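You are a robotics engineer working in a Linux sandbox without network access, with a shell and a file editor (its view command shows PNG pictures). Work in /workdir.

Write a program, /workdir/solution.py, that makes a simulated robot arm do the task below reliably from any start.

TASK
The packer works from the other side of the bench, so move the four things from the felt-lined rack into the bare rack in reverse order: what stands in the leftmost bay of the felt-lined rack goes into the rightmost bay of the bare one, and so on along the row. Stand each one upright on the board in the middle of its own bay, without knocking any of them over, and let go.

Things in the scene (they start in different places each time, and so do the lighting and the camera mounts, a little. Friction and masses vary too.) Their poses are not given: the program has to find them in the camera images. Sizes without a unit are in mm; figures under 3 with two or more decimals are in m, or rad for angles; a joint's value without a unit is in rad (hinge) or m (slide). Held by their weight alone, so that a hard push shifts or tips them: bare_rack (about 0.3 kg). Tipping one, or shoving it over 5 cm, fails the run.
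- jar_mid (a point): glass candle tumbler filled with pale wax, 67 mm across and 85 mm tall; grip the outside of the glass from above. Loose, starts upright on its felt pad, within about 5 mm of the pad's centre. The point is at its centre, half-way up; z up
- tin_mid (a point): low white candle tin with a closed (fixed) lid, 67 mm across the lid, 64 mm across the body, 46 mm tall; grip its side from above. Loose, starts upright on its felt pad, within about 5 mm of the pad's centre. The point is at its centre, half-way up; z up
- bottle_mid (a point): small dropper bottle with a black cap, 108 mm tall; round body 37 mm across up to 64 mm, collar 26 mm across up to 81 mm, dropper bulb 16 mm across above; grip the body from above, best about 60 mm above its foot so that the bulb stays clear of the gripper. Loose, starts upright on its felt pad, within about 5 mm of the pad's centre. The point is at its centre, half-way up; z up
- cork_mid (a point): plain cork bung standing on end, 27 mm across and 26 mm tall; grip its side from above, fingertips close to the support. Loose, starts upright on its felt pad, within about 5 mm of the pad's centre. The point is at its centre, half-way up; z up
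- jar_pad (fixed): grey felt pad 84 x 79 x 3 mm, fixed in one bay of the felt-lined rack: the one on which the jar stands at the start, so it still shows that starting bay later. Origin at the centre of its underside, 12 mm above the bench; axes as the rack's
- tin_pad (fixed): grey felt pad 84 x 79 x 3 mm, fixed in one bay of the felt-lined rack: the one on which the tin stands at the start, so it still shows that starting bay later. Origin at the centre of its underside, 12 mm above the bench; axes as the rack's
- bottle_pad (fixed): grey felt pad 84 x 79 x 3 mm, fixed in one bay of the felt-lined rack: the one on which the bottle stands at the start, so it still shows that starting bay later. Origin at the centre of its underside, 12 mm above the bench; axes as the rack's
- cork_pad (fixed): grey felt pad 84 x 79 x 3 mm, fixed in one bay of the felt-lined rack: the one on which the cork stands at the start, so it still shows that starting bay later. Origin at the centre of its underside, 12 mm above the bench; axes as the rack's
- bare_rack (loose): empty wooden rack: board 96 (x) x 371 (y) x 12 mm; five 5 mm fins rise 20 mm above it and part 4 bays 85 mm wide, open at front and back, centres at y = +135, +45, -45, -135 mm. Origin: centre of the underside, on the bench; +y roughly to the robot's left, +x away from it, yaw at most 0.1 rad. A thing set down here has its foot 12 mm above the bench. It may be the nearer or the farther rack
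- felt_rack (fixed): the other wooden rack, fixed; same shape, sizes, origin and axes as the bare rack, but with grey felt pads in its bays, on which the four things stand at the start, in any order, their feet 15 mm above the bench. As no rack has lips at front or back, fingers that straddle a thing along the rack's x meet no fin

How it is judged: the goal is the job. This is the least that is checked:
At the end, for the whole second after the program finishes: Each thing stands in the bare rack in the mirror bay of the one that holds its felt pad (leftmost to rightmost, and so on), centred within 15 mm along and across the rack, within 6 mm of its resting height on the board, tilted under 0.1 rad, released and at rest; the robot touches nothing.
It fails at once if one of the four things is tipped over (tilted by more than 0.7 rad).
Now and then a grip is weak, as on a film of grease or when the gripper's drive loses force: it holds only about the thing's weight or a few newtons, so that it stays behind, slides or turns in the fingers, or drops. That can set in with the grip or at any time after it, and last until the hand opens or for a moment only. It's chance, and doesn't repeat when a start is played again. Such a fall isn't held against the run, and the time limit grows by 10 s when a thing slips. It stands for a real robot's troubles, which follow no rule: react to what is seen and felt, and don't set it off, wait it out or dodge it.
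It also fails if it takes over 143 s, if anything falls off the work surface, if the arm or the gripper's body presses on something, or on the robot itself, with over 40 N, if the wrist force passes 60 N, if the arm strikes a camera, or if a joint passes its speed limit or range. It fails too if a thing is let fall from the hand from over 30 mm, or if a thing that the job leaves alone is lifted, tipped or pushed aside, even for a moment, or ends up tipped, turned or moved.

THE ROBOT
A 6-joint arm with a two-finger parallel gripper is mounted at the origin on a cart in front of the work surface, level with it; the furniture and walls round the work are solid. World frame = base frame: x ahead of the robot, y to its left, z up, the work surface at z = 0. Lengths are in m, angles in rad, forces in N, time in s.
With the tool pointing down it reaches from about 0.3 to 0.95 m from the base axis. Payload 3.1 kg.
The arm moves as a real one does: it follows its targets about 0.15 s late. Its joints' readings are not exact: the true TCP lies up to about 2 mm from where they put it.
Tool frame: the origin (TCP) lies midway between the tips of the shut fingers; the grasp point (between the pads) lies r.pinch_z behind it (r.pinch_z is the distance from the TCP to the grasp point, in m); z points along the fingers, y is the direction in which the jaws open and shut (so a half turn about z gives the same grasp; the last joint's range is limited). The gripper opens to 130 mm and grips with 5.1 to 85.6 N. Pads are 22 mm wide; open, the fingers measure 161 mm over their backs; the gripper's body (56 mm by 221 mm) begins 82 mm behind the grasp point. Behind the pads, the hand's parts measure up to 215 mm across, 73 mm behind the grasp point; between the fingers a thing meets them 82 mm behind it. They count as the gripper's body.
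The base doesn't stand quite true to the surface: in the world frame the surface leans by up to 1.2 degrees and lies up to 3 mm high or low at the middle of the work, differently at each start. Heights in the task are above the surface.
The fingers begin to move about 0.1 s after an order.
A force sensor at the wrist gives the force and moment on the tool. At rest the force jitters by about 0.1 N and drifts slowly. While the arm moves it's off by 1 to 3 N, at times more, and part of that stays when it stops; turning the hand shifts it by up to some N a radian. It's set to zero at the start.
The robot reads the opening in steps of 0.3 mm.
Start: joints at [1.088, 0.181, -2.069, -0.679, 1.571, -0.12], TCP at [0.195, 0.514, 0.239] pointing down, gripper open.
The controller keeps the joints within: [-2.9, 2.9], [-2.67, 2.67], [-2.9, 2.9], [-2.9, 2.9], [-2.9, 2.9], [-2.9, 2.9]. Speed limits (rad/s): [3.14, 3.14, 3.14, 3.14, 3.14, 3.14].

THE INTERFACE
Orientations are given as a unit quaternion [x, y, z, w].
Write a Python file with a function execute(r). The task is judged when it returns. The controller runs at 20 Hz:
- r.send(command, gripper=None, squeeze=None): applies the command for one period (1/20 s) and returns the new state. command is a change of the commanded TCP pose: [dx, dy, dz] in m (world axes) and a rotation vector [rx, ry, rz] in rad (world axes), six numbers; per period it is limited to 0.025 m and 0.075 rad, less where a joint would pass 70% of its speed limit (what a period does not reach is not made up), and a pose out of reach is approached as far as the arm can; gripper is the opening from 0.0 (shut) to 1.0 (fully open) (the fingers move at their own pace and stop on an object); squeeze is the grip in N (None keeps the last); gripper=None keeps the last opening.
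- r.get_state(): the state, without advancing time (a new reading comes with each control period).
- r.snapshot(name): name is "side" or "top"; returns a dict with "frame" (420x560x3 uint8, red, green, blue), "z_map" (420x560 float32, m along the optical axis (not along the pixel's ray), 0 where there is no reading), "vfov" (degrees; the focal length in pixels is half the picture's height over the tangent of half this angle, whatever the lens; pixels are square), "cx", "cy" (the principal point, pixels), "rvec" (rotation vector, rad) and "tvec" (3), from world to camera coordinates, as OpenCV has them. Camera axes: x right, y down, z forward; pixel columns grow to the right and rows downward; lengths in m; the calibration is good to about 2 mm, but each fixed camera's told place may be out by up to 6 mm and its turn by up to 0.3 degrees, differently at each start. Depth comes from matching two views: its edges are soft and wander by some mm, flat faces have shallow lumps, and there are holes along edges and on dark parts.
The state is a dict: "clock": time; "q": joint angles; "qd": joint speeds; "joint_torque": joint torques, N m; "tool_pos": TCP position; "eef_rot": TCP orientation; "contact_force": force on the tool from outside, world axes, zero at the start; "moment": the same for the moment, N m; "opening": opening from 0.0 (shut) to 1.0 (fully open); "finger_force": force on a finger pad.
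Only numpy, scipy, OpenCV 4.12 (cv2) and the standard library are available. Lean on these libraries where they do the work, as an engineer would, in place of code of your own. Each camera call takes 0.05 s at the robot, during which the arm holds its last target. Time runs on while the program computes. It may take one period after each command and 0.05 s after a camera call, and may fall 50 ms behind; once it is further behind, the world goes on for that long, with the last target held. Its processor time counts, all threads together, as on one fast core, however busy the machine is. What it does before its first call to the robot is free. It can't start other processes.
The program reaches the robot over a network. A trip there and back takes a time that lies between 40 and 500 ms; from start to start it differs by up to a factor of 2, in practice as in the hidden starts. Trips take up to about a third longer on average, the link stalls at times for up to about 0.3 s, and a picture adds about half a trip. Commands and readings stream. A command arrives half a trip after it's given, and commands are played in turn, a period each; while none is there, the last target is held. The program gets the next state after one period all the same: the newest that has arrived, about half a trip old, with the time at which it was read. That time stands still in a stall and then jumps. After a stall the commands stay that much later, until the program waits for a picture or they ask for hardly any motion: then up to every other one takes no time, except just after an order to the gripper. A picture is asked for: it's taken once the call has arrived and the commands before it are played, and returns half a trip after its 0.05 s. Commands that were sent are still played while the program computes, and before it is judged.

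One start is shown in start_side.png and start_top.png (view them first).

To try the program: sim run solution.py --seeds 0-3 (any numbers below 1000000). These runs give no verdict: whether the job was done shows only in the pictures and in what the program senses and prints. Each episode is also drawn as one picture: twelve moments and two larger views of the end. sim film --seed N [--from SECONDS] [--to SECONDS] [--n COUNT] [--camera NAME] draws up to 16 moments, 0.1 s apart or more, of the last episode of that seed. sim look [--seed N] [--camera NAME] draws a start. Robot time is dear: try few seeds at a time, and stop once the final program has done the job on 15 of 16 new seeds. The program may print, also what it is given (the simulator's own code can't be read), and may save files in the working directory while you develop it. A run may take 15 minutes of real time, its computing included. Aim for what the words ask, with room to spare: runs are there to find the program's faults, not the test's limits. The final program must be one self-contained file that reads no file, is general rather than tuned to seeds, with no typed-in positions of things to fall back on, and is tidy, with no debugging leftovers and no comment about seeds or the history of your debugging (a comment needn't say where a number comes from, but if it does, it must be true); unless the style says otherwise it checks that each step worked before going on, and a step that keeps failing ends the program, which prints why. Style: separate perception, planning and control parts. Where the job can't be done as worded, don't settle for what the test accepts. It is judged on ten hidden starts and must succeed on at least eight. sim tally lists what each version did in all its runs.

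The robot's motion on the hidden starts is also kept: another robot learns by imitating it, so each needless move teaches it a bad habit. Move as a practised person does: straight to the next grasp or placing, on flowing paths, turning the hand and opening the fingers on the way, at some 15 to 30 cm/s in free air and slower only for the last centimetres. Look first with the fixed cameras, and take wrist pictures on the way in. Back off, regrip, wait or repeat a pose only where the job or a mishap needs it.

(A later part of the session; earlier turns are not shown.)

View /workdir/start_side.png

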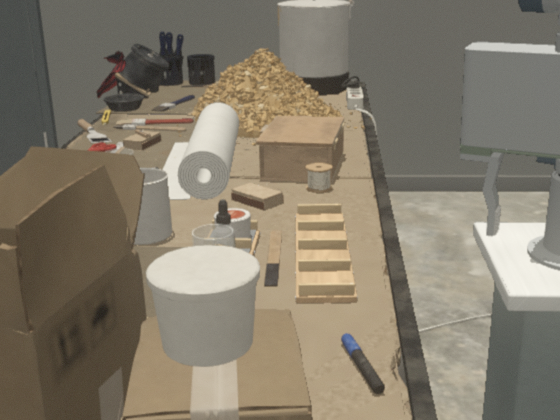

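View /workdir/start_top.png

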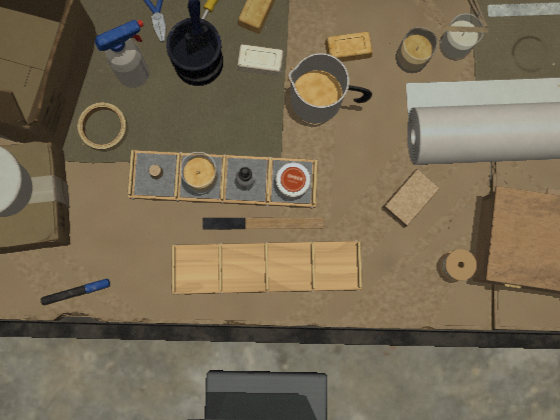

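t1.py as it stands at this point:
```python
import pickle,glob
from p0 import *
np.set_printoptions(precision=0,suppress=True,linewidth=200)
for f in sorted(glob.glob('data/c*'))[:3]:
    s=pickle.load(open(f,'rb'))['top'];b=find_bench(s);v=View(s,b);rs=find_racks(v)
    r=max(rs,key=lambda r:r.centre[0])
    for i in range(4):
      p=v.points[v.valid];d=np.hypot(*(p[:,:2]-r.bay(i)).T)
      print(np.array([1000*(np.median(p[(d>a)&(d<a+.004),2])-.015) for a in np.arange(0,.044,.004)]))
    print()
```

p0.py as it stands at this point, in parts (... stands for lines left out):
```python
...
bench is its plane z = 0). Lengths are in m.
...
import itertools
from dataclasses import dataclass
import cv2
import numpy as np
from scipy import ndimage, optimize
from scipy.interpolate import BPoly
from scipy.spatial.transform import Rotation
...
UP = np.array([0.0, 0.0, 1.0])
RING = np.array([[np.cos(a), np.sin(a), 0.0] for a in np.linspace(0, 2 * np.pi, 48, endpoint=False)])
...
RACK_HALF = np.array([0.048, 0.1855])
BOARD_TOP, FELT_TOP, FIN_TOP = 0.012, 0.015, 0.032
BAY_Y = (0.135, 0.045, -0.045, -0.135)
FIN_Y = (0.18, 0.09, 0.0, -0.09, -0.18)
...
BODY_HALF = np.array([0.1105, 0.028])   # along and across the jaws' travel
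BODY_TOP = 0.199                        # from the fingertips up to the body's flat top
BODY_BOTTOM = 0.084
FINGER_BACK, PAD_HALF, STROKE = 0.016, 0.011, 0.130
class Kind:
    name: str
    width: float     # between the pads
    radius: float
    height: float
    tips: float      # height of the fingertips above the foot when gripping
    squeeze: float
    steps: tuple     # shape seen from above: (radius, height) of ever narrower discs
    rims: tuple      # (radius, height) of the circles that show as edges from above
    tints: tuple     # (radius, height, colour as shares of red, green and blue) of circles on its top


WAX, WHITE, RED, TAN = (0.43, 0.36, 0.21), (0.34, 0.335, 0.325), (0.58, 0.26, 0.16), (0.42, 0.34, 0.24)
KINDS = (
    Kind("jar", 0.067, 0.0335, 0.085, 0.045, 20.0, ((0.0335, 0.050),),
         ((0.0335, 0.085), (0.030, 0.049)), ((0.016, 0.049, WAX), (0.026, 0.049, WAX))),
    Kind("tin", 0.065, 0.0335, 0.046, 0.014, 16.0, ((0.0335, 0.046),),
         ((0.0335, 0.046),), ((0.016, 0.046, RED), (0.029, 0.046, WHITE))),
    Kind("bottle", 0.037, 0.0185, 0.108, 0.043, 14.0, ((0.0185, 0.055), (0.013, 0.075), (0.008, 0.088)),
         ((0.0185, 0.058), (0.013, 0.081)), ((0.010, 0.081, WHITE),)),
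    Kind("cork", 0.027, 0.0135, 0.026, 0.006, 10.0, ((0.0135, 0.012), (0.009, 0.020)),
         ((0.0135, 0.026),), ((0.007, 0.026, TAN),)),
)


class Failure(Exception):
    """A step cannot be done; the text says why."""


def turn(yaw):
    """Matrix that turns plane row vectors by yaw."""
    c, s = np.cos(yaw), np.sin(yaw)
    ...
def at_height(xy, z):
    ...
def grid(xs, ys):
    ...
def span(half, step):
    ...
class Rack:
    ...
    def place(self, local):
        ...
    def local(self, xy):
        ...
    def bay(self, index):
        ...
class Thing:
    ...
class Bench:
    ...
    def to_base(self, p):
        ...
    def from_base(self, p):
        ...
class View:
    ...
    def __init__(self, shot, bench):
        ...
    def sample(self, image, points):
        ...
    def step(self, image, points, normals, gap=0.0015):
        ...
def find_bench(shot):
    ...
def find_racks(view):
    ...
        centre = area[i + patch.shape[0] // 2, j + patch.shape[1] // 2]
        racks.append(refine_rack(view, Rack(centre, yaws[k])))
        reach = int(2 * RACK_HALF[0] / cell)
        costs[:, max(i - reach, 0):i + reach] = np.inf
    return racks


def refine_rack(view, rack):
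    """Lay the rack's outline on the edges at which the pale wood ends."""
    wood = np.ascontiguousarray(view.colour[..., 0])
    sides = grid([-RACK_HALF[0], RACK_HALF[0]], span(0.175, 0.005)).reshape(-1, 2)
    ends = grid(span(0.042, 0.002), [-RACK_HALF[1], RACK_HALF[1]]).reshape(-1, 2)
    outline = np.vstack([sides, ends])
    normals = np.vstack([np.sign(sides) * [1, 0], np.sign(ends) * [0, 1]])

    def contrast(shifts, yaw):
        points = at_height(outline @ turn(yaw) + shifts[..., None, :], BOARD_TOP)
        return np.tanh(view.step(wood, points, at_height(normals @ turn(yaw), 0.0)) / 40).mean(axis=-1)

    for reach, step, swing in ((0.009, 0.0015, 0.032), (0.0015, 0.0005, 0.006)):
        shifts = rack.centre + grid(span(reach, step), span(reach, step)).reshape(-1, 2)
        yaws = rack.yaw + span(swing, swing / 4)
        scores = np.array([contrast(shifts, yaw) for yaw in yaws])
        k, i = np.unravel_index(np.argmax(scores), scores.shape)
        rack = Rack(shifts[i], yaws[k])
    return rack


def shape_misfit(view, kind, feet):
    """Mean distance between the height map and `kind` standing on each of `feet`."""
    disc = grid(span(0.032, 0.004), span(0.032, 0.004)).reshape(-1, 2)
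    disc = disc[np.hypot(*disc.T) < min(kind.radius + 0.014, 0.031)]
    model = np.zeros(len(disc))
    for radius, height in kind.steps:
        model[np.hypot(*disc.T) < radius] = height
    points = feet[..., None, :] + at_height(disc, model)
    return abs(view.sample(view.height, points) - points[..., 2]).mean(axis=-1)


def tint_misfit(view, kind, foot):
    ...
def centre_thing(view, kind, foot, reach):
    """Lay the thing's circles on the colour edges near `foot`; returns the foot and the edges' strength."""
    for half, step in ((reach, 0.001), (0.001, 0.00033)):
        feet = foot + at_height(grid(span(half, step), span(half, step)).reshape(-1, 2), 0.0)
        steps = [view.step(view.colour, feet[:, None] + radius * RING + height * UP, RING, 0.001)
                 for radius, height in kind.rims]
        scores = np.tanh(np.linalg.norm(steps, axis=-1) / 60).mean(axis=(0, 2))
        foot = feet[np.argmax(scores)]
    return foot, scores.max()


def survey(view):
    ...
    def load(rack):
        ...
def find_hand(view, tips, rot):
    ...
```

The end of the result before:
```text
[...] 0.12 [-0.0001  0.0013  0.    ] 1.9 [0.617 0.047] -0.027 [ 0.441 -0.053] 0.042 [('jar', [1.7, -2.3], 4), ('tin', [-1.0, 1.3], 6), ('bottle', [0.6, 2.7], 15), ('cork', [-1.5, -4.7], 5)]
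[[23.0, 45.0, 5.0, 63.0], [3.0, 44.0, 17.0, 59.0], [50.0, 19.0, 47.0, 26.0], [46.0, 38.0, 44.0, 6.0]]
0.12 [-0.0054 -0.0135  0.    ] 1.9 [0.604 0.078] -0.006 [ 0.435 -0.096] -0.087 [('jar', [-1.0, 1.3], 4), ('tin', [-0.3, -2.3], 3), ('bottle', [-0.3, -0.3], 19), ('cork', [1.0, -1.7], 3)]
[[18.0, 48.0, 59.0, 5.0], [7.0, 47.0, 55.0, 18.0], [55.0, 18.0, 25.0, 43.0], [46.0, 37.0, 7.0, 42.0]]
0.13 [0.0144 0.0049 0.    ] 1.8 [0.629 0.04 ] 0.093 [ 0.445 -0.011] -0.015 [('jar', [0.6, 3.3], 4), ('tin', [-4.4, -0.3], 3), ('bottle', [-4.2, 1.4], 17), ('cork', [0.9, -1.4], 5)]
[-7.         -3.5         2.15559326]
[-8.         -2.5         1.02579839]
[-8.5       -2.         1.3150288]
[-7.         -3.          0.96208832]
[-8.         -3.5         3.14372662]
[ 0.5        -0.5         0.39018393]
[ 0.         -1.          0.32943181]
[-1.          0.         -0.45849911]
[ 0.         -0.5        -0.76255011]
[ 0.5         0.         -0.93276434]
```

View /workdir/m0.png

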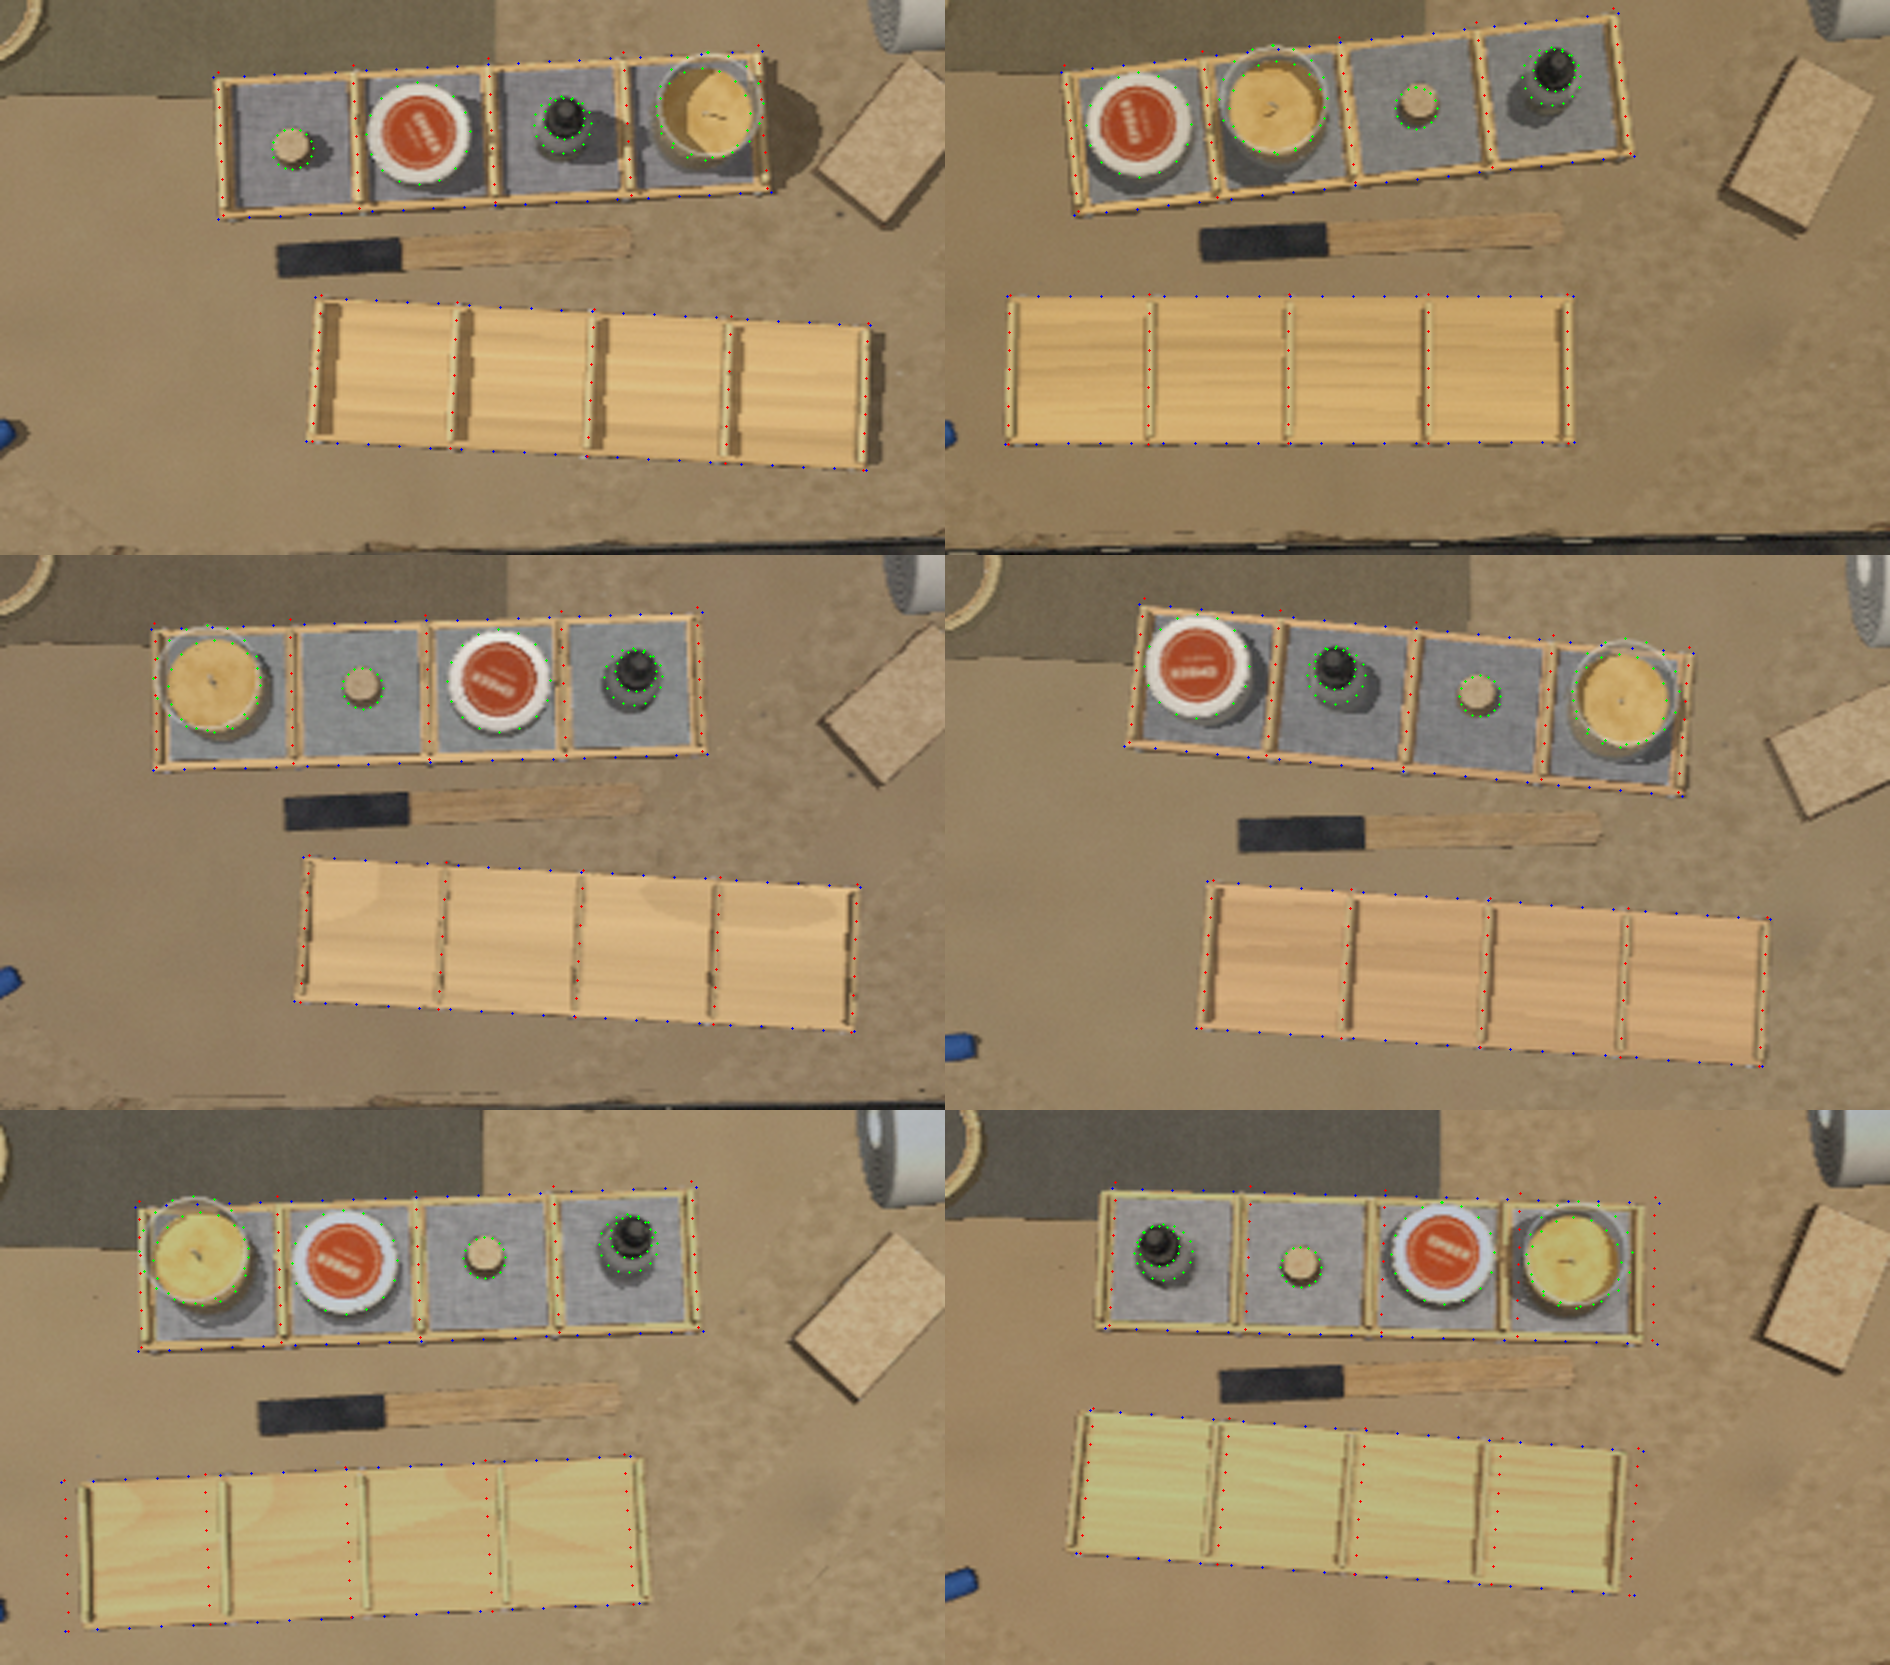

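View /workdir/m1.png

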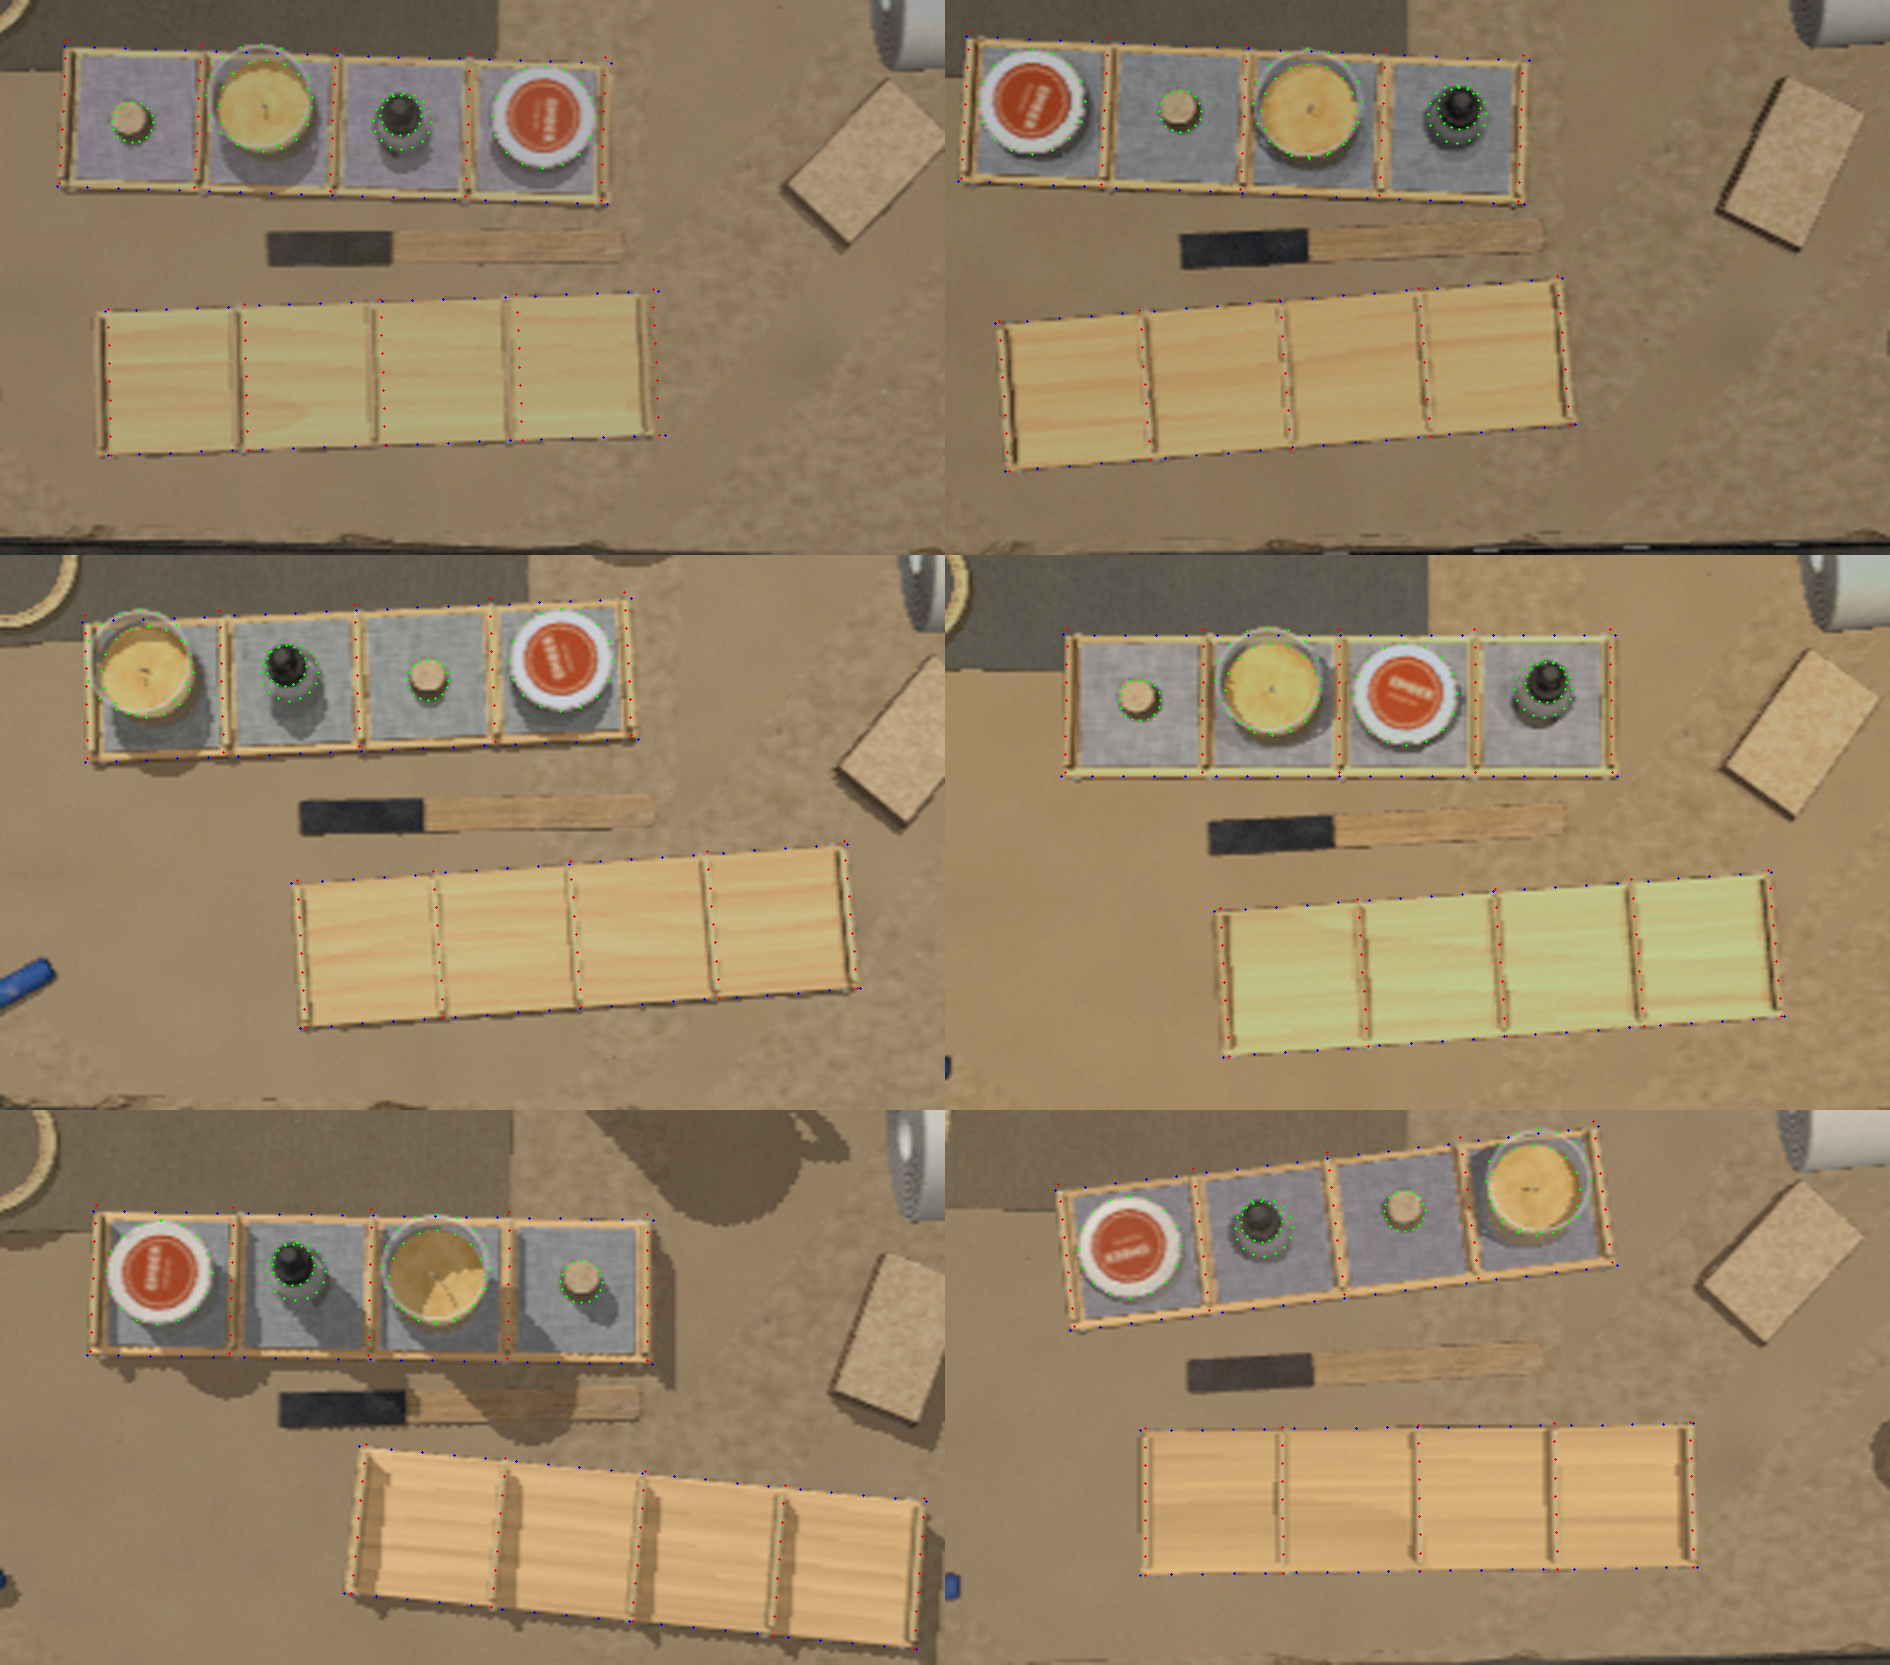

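```bash
cd /workdir; sed -i '/print((1000/d' p0.py; cat > t1.py <<'E'
import pickle,glob
from p0 import *
shots=[pickle.load(open(f,'rb'))['top'] for f in sorted(glob.glob('data/c*'))]+[pickle.load(open(f,'rb'))[1][0][1] for f in sorted(glob.glob('data/h*'))]
T=[];C=[]
for s in shots:
    b=find_bench(s);v=View(s,b);felt,bare,th=survey(v)
    ys=span(.215,.00025);g=at_height(bare.place(grid(span(.04,.002),ys)),.028)
    c=v.sample(v.colour,g).mean(0);h=v.sample(v.height,g).mean(0)
    im=np.full((130,len(ys),3),255,'u1')
    for y in FIN_Y: cv2.line(im,(int((y+.215)*4000),0),(int((y+.215)*4000),130),(200,200,200))
    for k,col in enumerate([(0,0,255),(0,160,0),(255,0,0)]): cv2.polylines(im,[np.c_[np.arange(len(ys)),130-(c[:,k]-40)*.65].astype('i4')],0,col)
    cv2.polylines(im,[np.c_[np.arange(len(ys)),125-h*4000].astype('i4')],0,(0,0,0));T.append(im)
    C.append(np.vstack([v.sample(v.colour,at_height(x.foot[:2]-grid(span(.04,.0005),span(.04,.0005)),.015+z))[...,::-1] for x,z in zip(th,(.049,.046,.081,.026))]))
cv2.imwrite('m0.png',np.vstack(T));cv2.imwrite('m1.png',np.hstack(C))
E
python3 t1.py
```

View /workdir/m0.png

View /workdir/m1.png

```text
[ WARN:0@1.914] global loadsave.cpp:1063 imwrite_ Unsupported depth image for selected encoder is fallbacked to CV_8U.
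```

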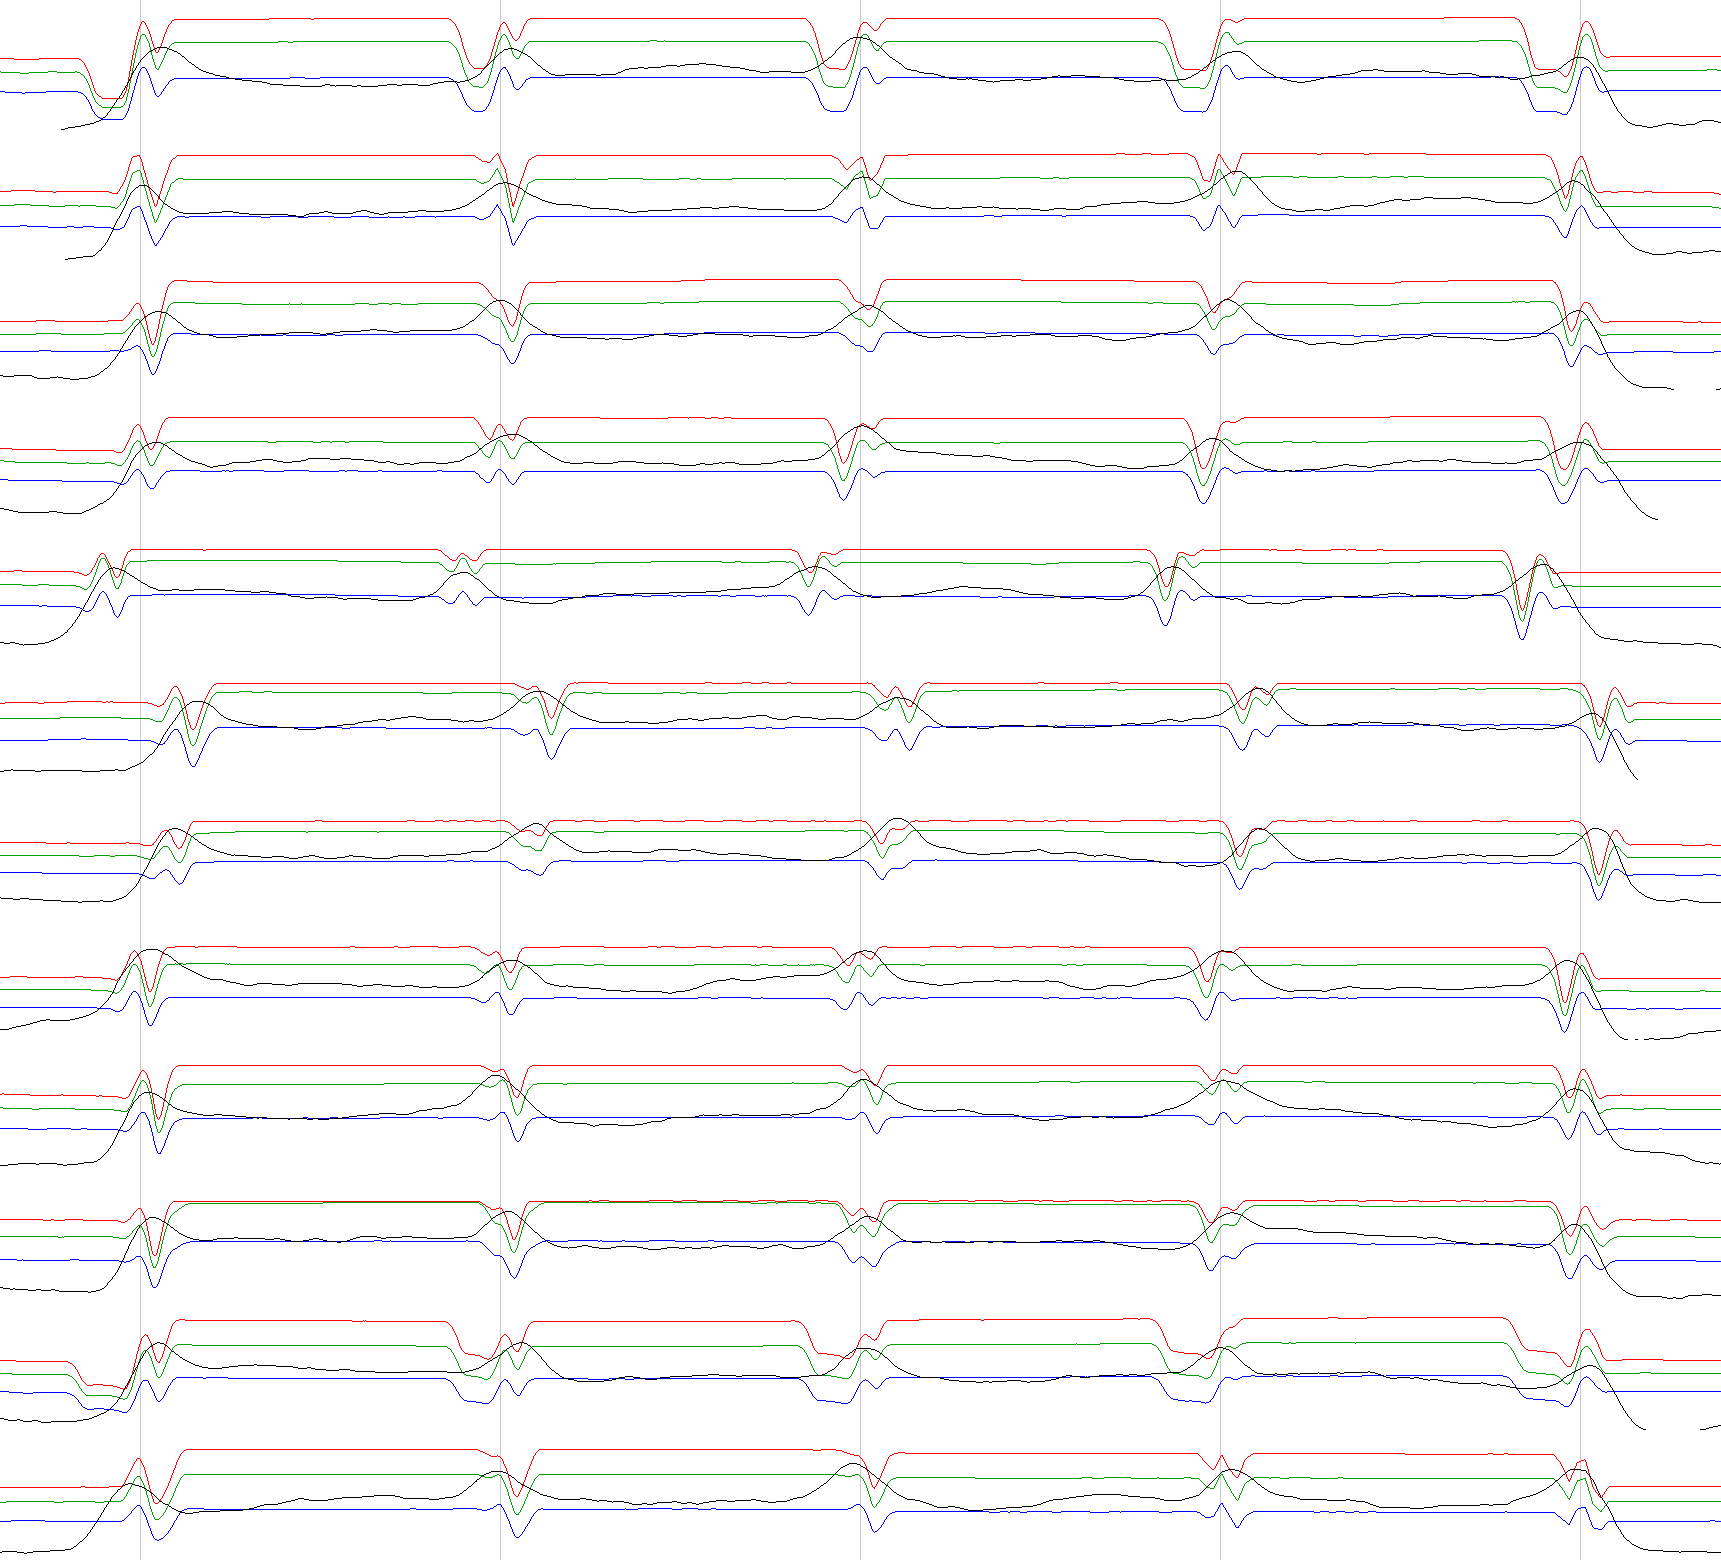

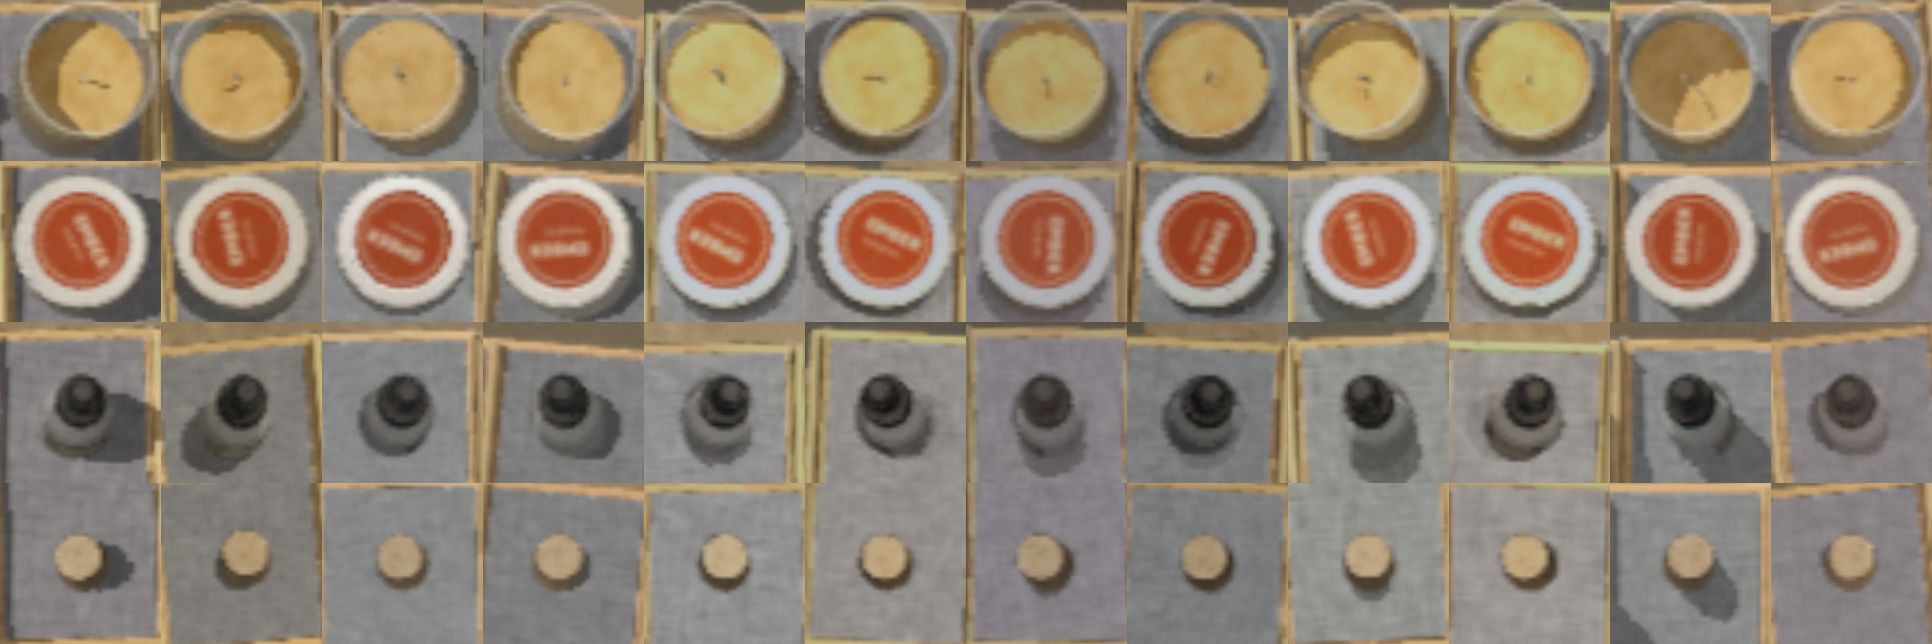

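```bash
cd /workdir; python3 - <<'E'
s=open('p0.py').read()
a=s.index('    rims: tuple');b=s.index('class Failure')
s=s[:a]+'''    rims: tuple      # (radius, height, colour mix that is greater inside) of its edges seen from above
    tints: tuple     # (radius, height, colour as shares of red, green and blue) of circles on its top


WAX, GREY, RED, TAN = (0.43, 0.36, 0.21), (0.34, 0.335, 0.325), (0.58, 0.26, 0.16), (0.42, 0.34, 0.24)
KINDS = (
    Kind("jar", width=0.067, radius=0.0335, height=0.085, tips=0.045, squeeze=20.0,
         steps=((0.0335, 0.050),),
         rims=((0.0335, 0.085, (0, 0, 1)), (0.0305, 0.049, (1, 0, -1))),
         tints=((0.016, 0.049, WAX), (0.026, 0.049, WAX))),
    Kind("tin", width=0.065, radius=0.0335, height=0.046, tips=0.014, squeeze=16.0,
         steps=((0.0335, 0.046),),
         rims=((0.033, 0.046, (0, 0, 1)), (0.023, 0.046, (0, 0, -1))),
         tints=((0.016, 0.046, RED), (0.029, 0.046, GREY))),
    Kind("bottle", width=0.037, radius=0.0185, height=0.108, tips=0.043, squeeze=14.0,
         steps=((0.0185, 0.055), (0.013, 0.075), (0.008, 0.088)),
         rims=((0.013, 0.079, (0, -1, 0)),),
         tints=((0.010, 0.081, GREY),)),
    Kind("cork", width=0.027, radius=0.0135, height=0.026, tips=0.006, squeeze=10.0,
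         steps=((0.0135, 0.012), (0.009, 0.020)),
         rims=((0.012, 0.026, (1, 0, 0)),),
         tints=((0.007, 0.026, TAN),)),
)


'''+s[b:]
a=s.index('def refine_rack');b=s.index('def shape_misfit')
s=s[:a]+'''def refine_rack(view, rack):
    """Lay the rack's long sides on the edges of the pale wood, then its fins on their ridges."""
    light = view.colour[..., :2].mean(axis=-1)
    sides = grid([-RACK_HALF[0], RACK_HALF[0]], span(0.175, 0.005)).reshape(-1, 2)
    outward = np.sign(sides) * [1, 0]
    shifts = rack.place(grid(span(0.009, 0.0005), [0.0]))
    yaws = rack.yaw + span(0.036, 0.002)
    scores = np.array([
        np.tanh(view.step(light, at_height(sides @ turn(yaw) + shifts, BOARD_TOP),
                          at_height(outward @ turn(yaw), 0.0)) / 40).mean(axis=-1)
        for yaw in yaws])
    k, i = np.unravel_index(np.argmax(scores), scores.shape)
    rack = Rack(shifts[i, 0], yaws[k])

    slides = span(0.014, 0.0005)
    fins = grid(span(0.042, 0.002), FIN_Y).reshape(-1, 2)

    def ridge(image, gap):
        lines = [view.sample(image, at_height(rack.place(fins + grid([0.0], slides + dy)[0, :, None]), FIN_TOP))
                 for dy in (-gap, 0.0, gap)]
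        return lines[1] - (lines[0] + lines[2]) / 2

    scores = (np.tanh(ridge(view.height, 0.012) / 0.01) + np.tanh(ridge(light, 0.0035) / 40)).mean(axis=-1)
    return Rack(rack.place([0.0, slides[np.argmax(scores)]]), rack.yaw)


'''+s[b:]
a=s.index('        steps = [view.step');b=s.index('        foot = feet[np.argmax')
s=s[:a]+'''        steps = [view.step(view.colour, feet[:, None] + radius * RING + height * UP, RING) @ mix
                 for radius, height, mix in kind.rims]
        scores = np.tanh(np.array(steps) / 50).mean(axis=(0, 2))
'''+s[b:]
open('p0.py','w').write(s)
E
python3 t0.py; python3 t1.py; cat > t2.py <<'E'
import pickle,glob
from p0 import *
for f in sorted(glob.glob('data/c*')):
    d=pickle.load(open(f,'rb'));s=d['top'];b=find_bench(s);v=View(s,b);felt,bare,th=survey(v)
    p=v.points[v.valid];L=felt.local(p[:,:2])
    m=(L[:,0]>.06)&(abs(L[:,1])<.2)&(p[:,2]>.085)&(L[:,0]<.2)
    m2=(abs(L[:,0])<.12)&(abs(L[:,1])>.19)&(p[:,2]>.085)
    v2=View(d['top2'],b);dd=cv2.GaussianBlur(v.height-v2.height,(0,0),3)[220:300,170:330]
    print(np.sort(L[m,0])[[0,10]].round(3),np.percentile(p[m,2],[50,99]).round(3),np.sort(abs(L[m2,1]))[3].round(3),dd.std().round(4))
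E
python3 t2.py; python3 -c "
import cv2,numpy as np
a=cv2.imread('m0.png');b=cv2.imread('m1.png');cv2.imwrite('m.png',np.vstack([cv2.resize(a,(b.shape[1],900),interpolation=3),b]))"
```

View /workdir/m.png

```text
0.12 [ 0.0165 -0.0131  0.    ] 4.4 [ 0.617 -0.006] 0.018 [ 0.448 -0.065] -0.08 [('jar', [-1.7, -2.6], 4), ('tin', [-4.6, 2.4], 5), ('bottle', [-5.0, -0.9], 16), ('cork', [-5.4, -2.9], 3)]
[0.127 0.129] [0.089 0.094] 0.255 0.0019
[0.114 0.116] [0.09  0.098] 0.309 0.0016
[0.128 0.129] [0.09  0.098] 0.306 0.0016
[0.132 0.133] [0.09  0.098] 0.281 0.0016
[0.117 0.119] [0.09  0.096] 0.297 0.0017
[0.134 0.136] [0.091 0.097] 0.297 0.0015
[0.13  0.131] [0.092 0.136] 0.293 0.0018
[0.136 0.137] [0.094 0.167] 0.294 0.0017
[0.107 0.109] [0.094 0.135] 0.191 0.0017
[0.123 0.125] [0.089 0.096] 0.309 0.0016
Traceback (most recent call last):
  File "/workdir/t0.py", line 18, in <module>
    for R,h in x.kind.rims: dots(x.foot+at_height(np.c_[np.cos(a),np.sin(a)]*R,h),(0,255,0))
        ^^^
ValueError: too many values to unpack (expected 2)
[ WARN:0@1.617] global loadsave.cpp:1063 imwrite_ Unsupported depth image for selected encoder is fallbacked to CV_8U.
```

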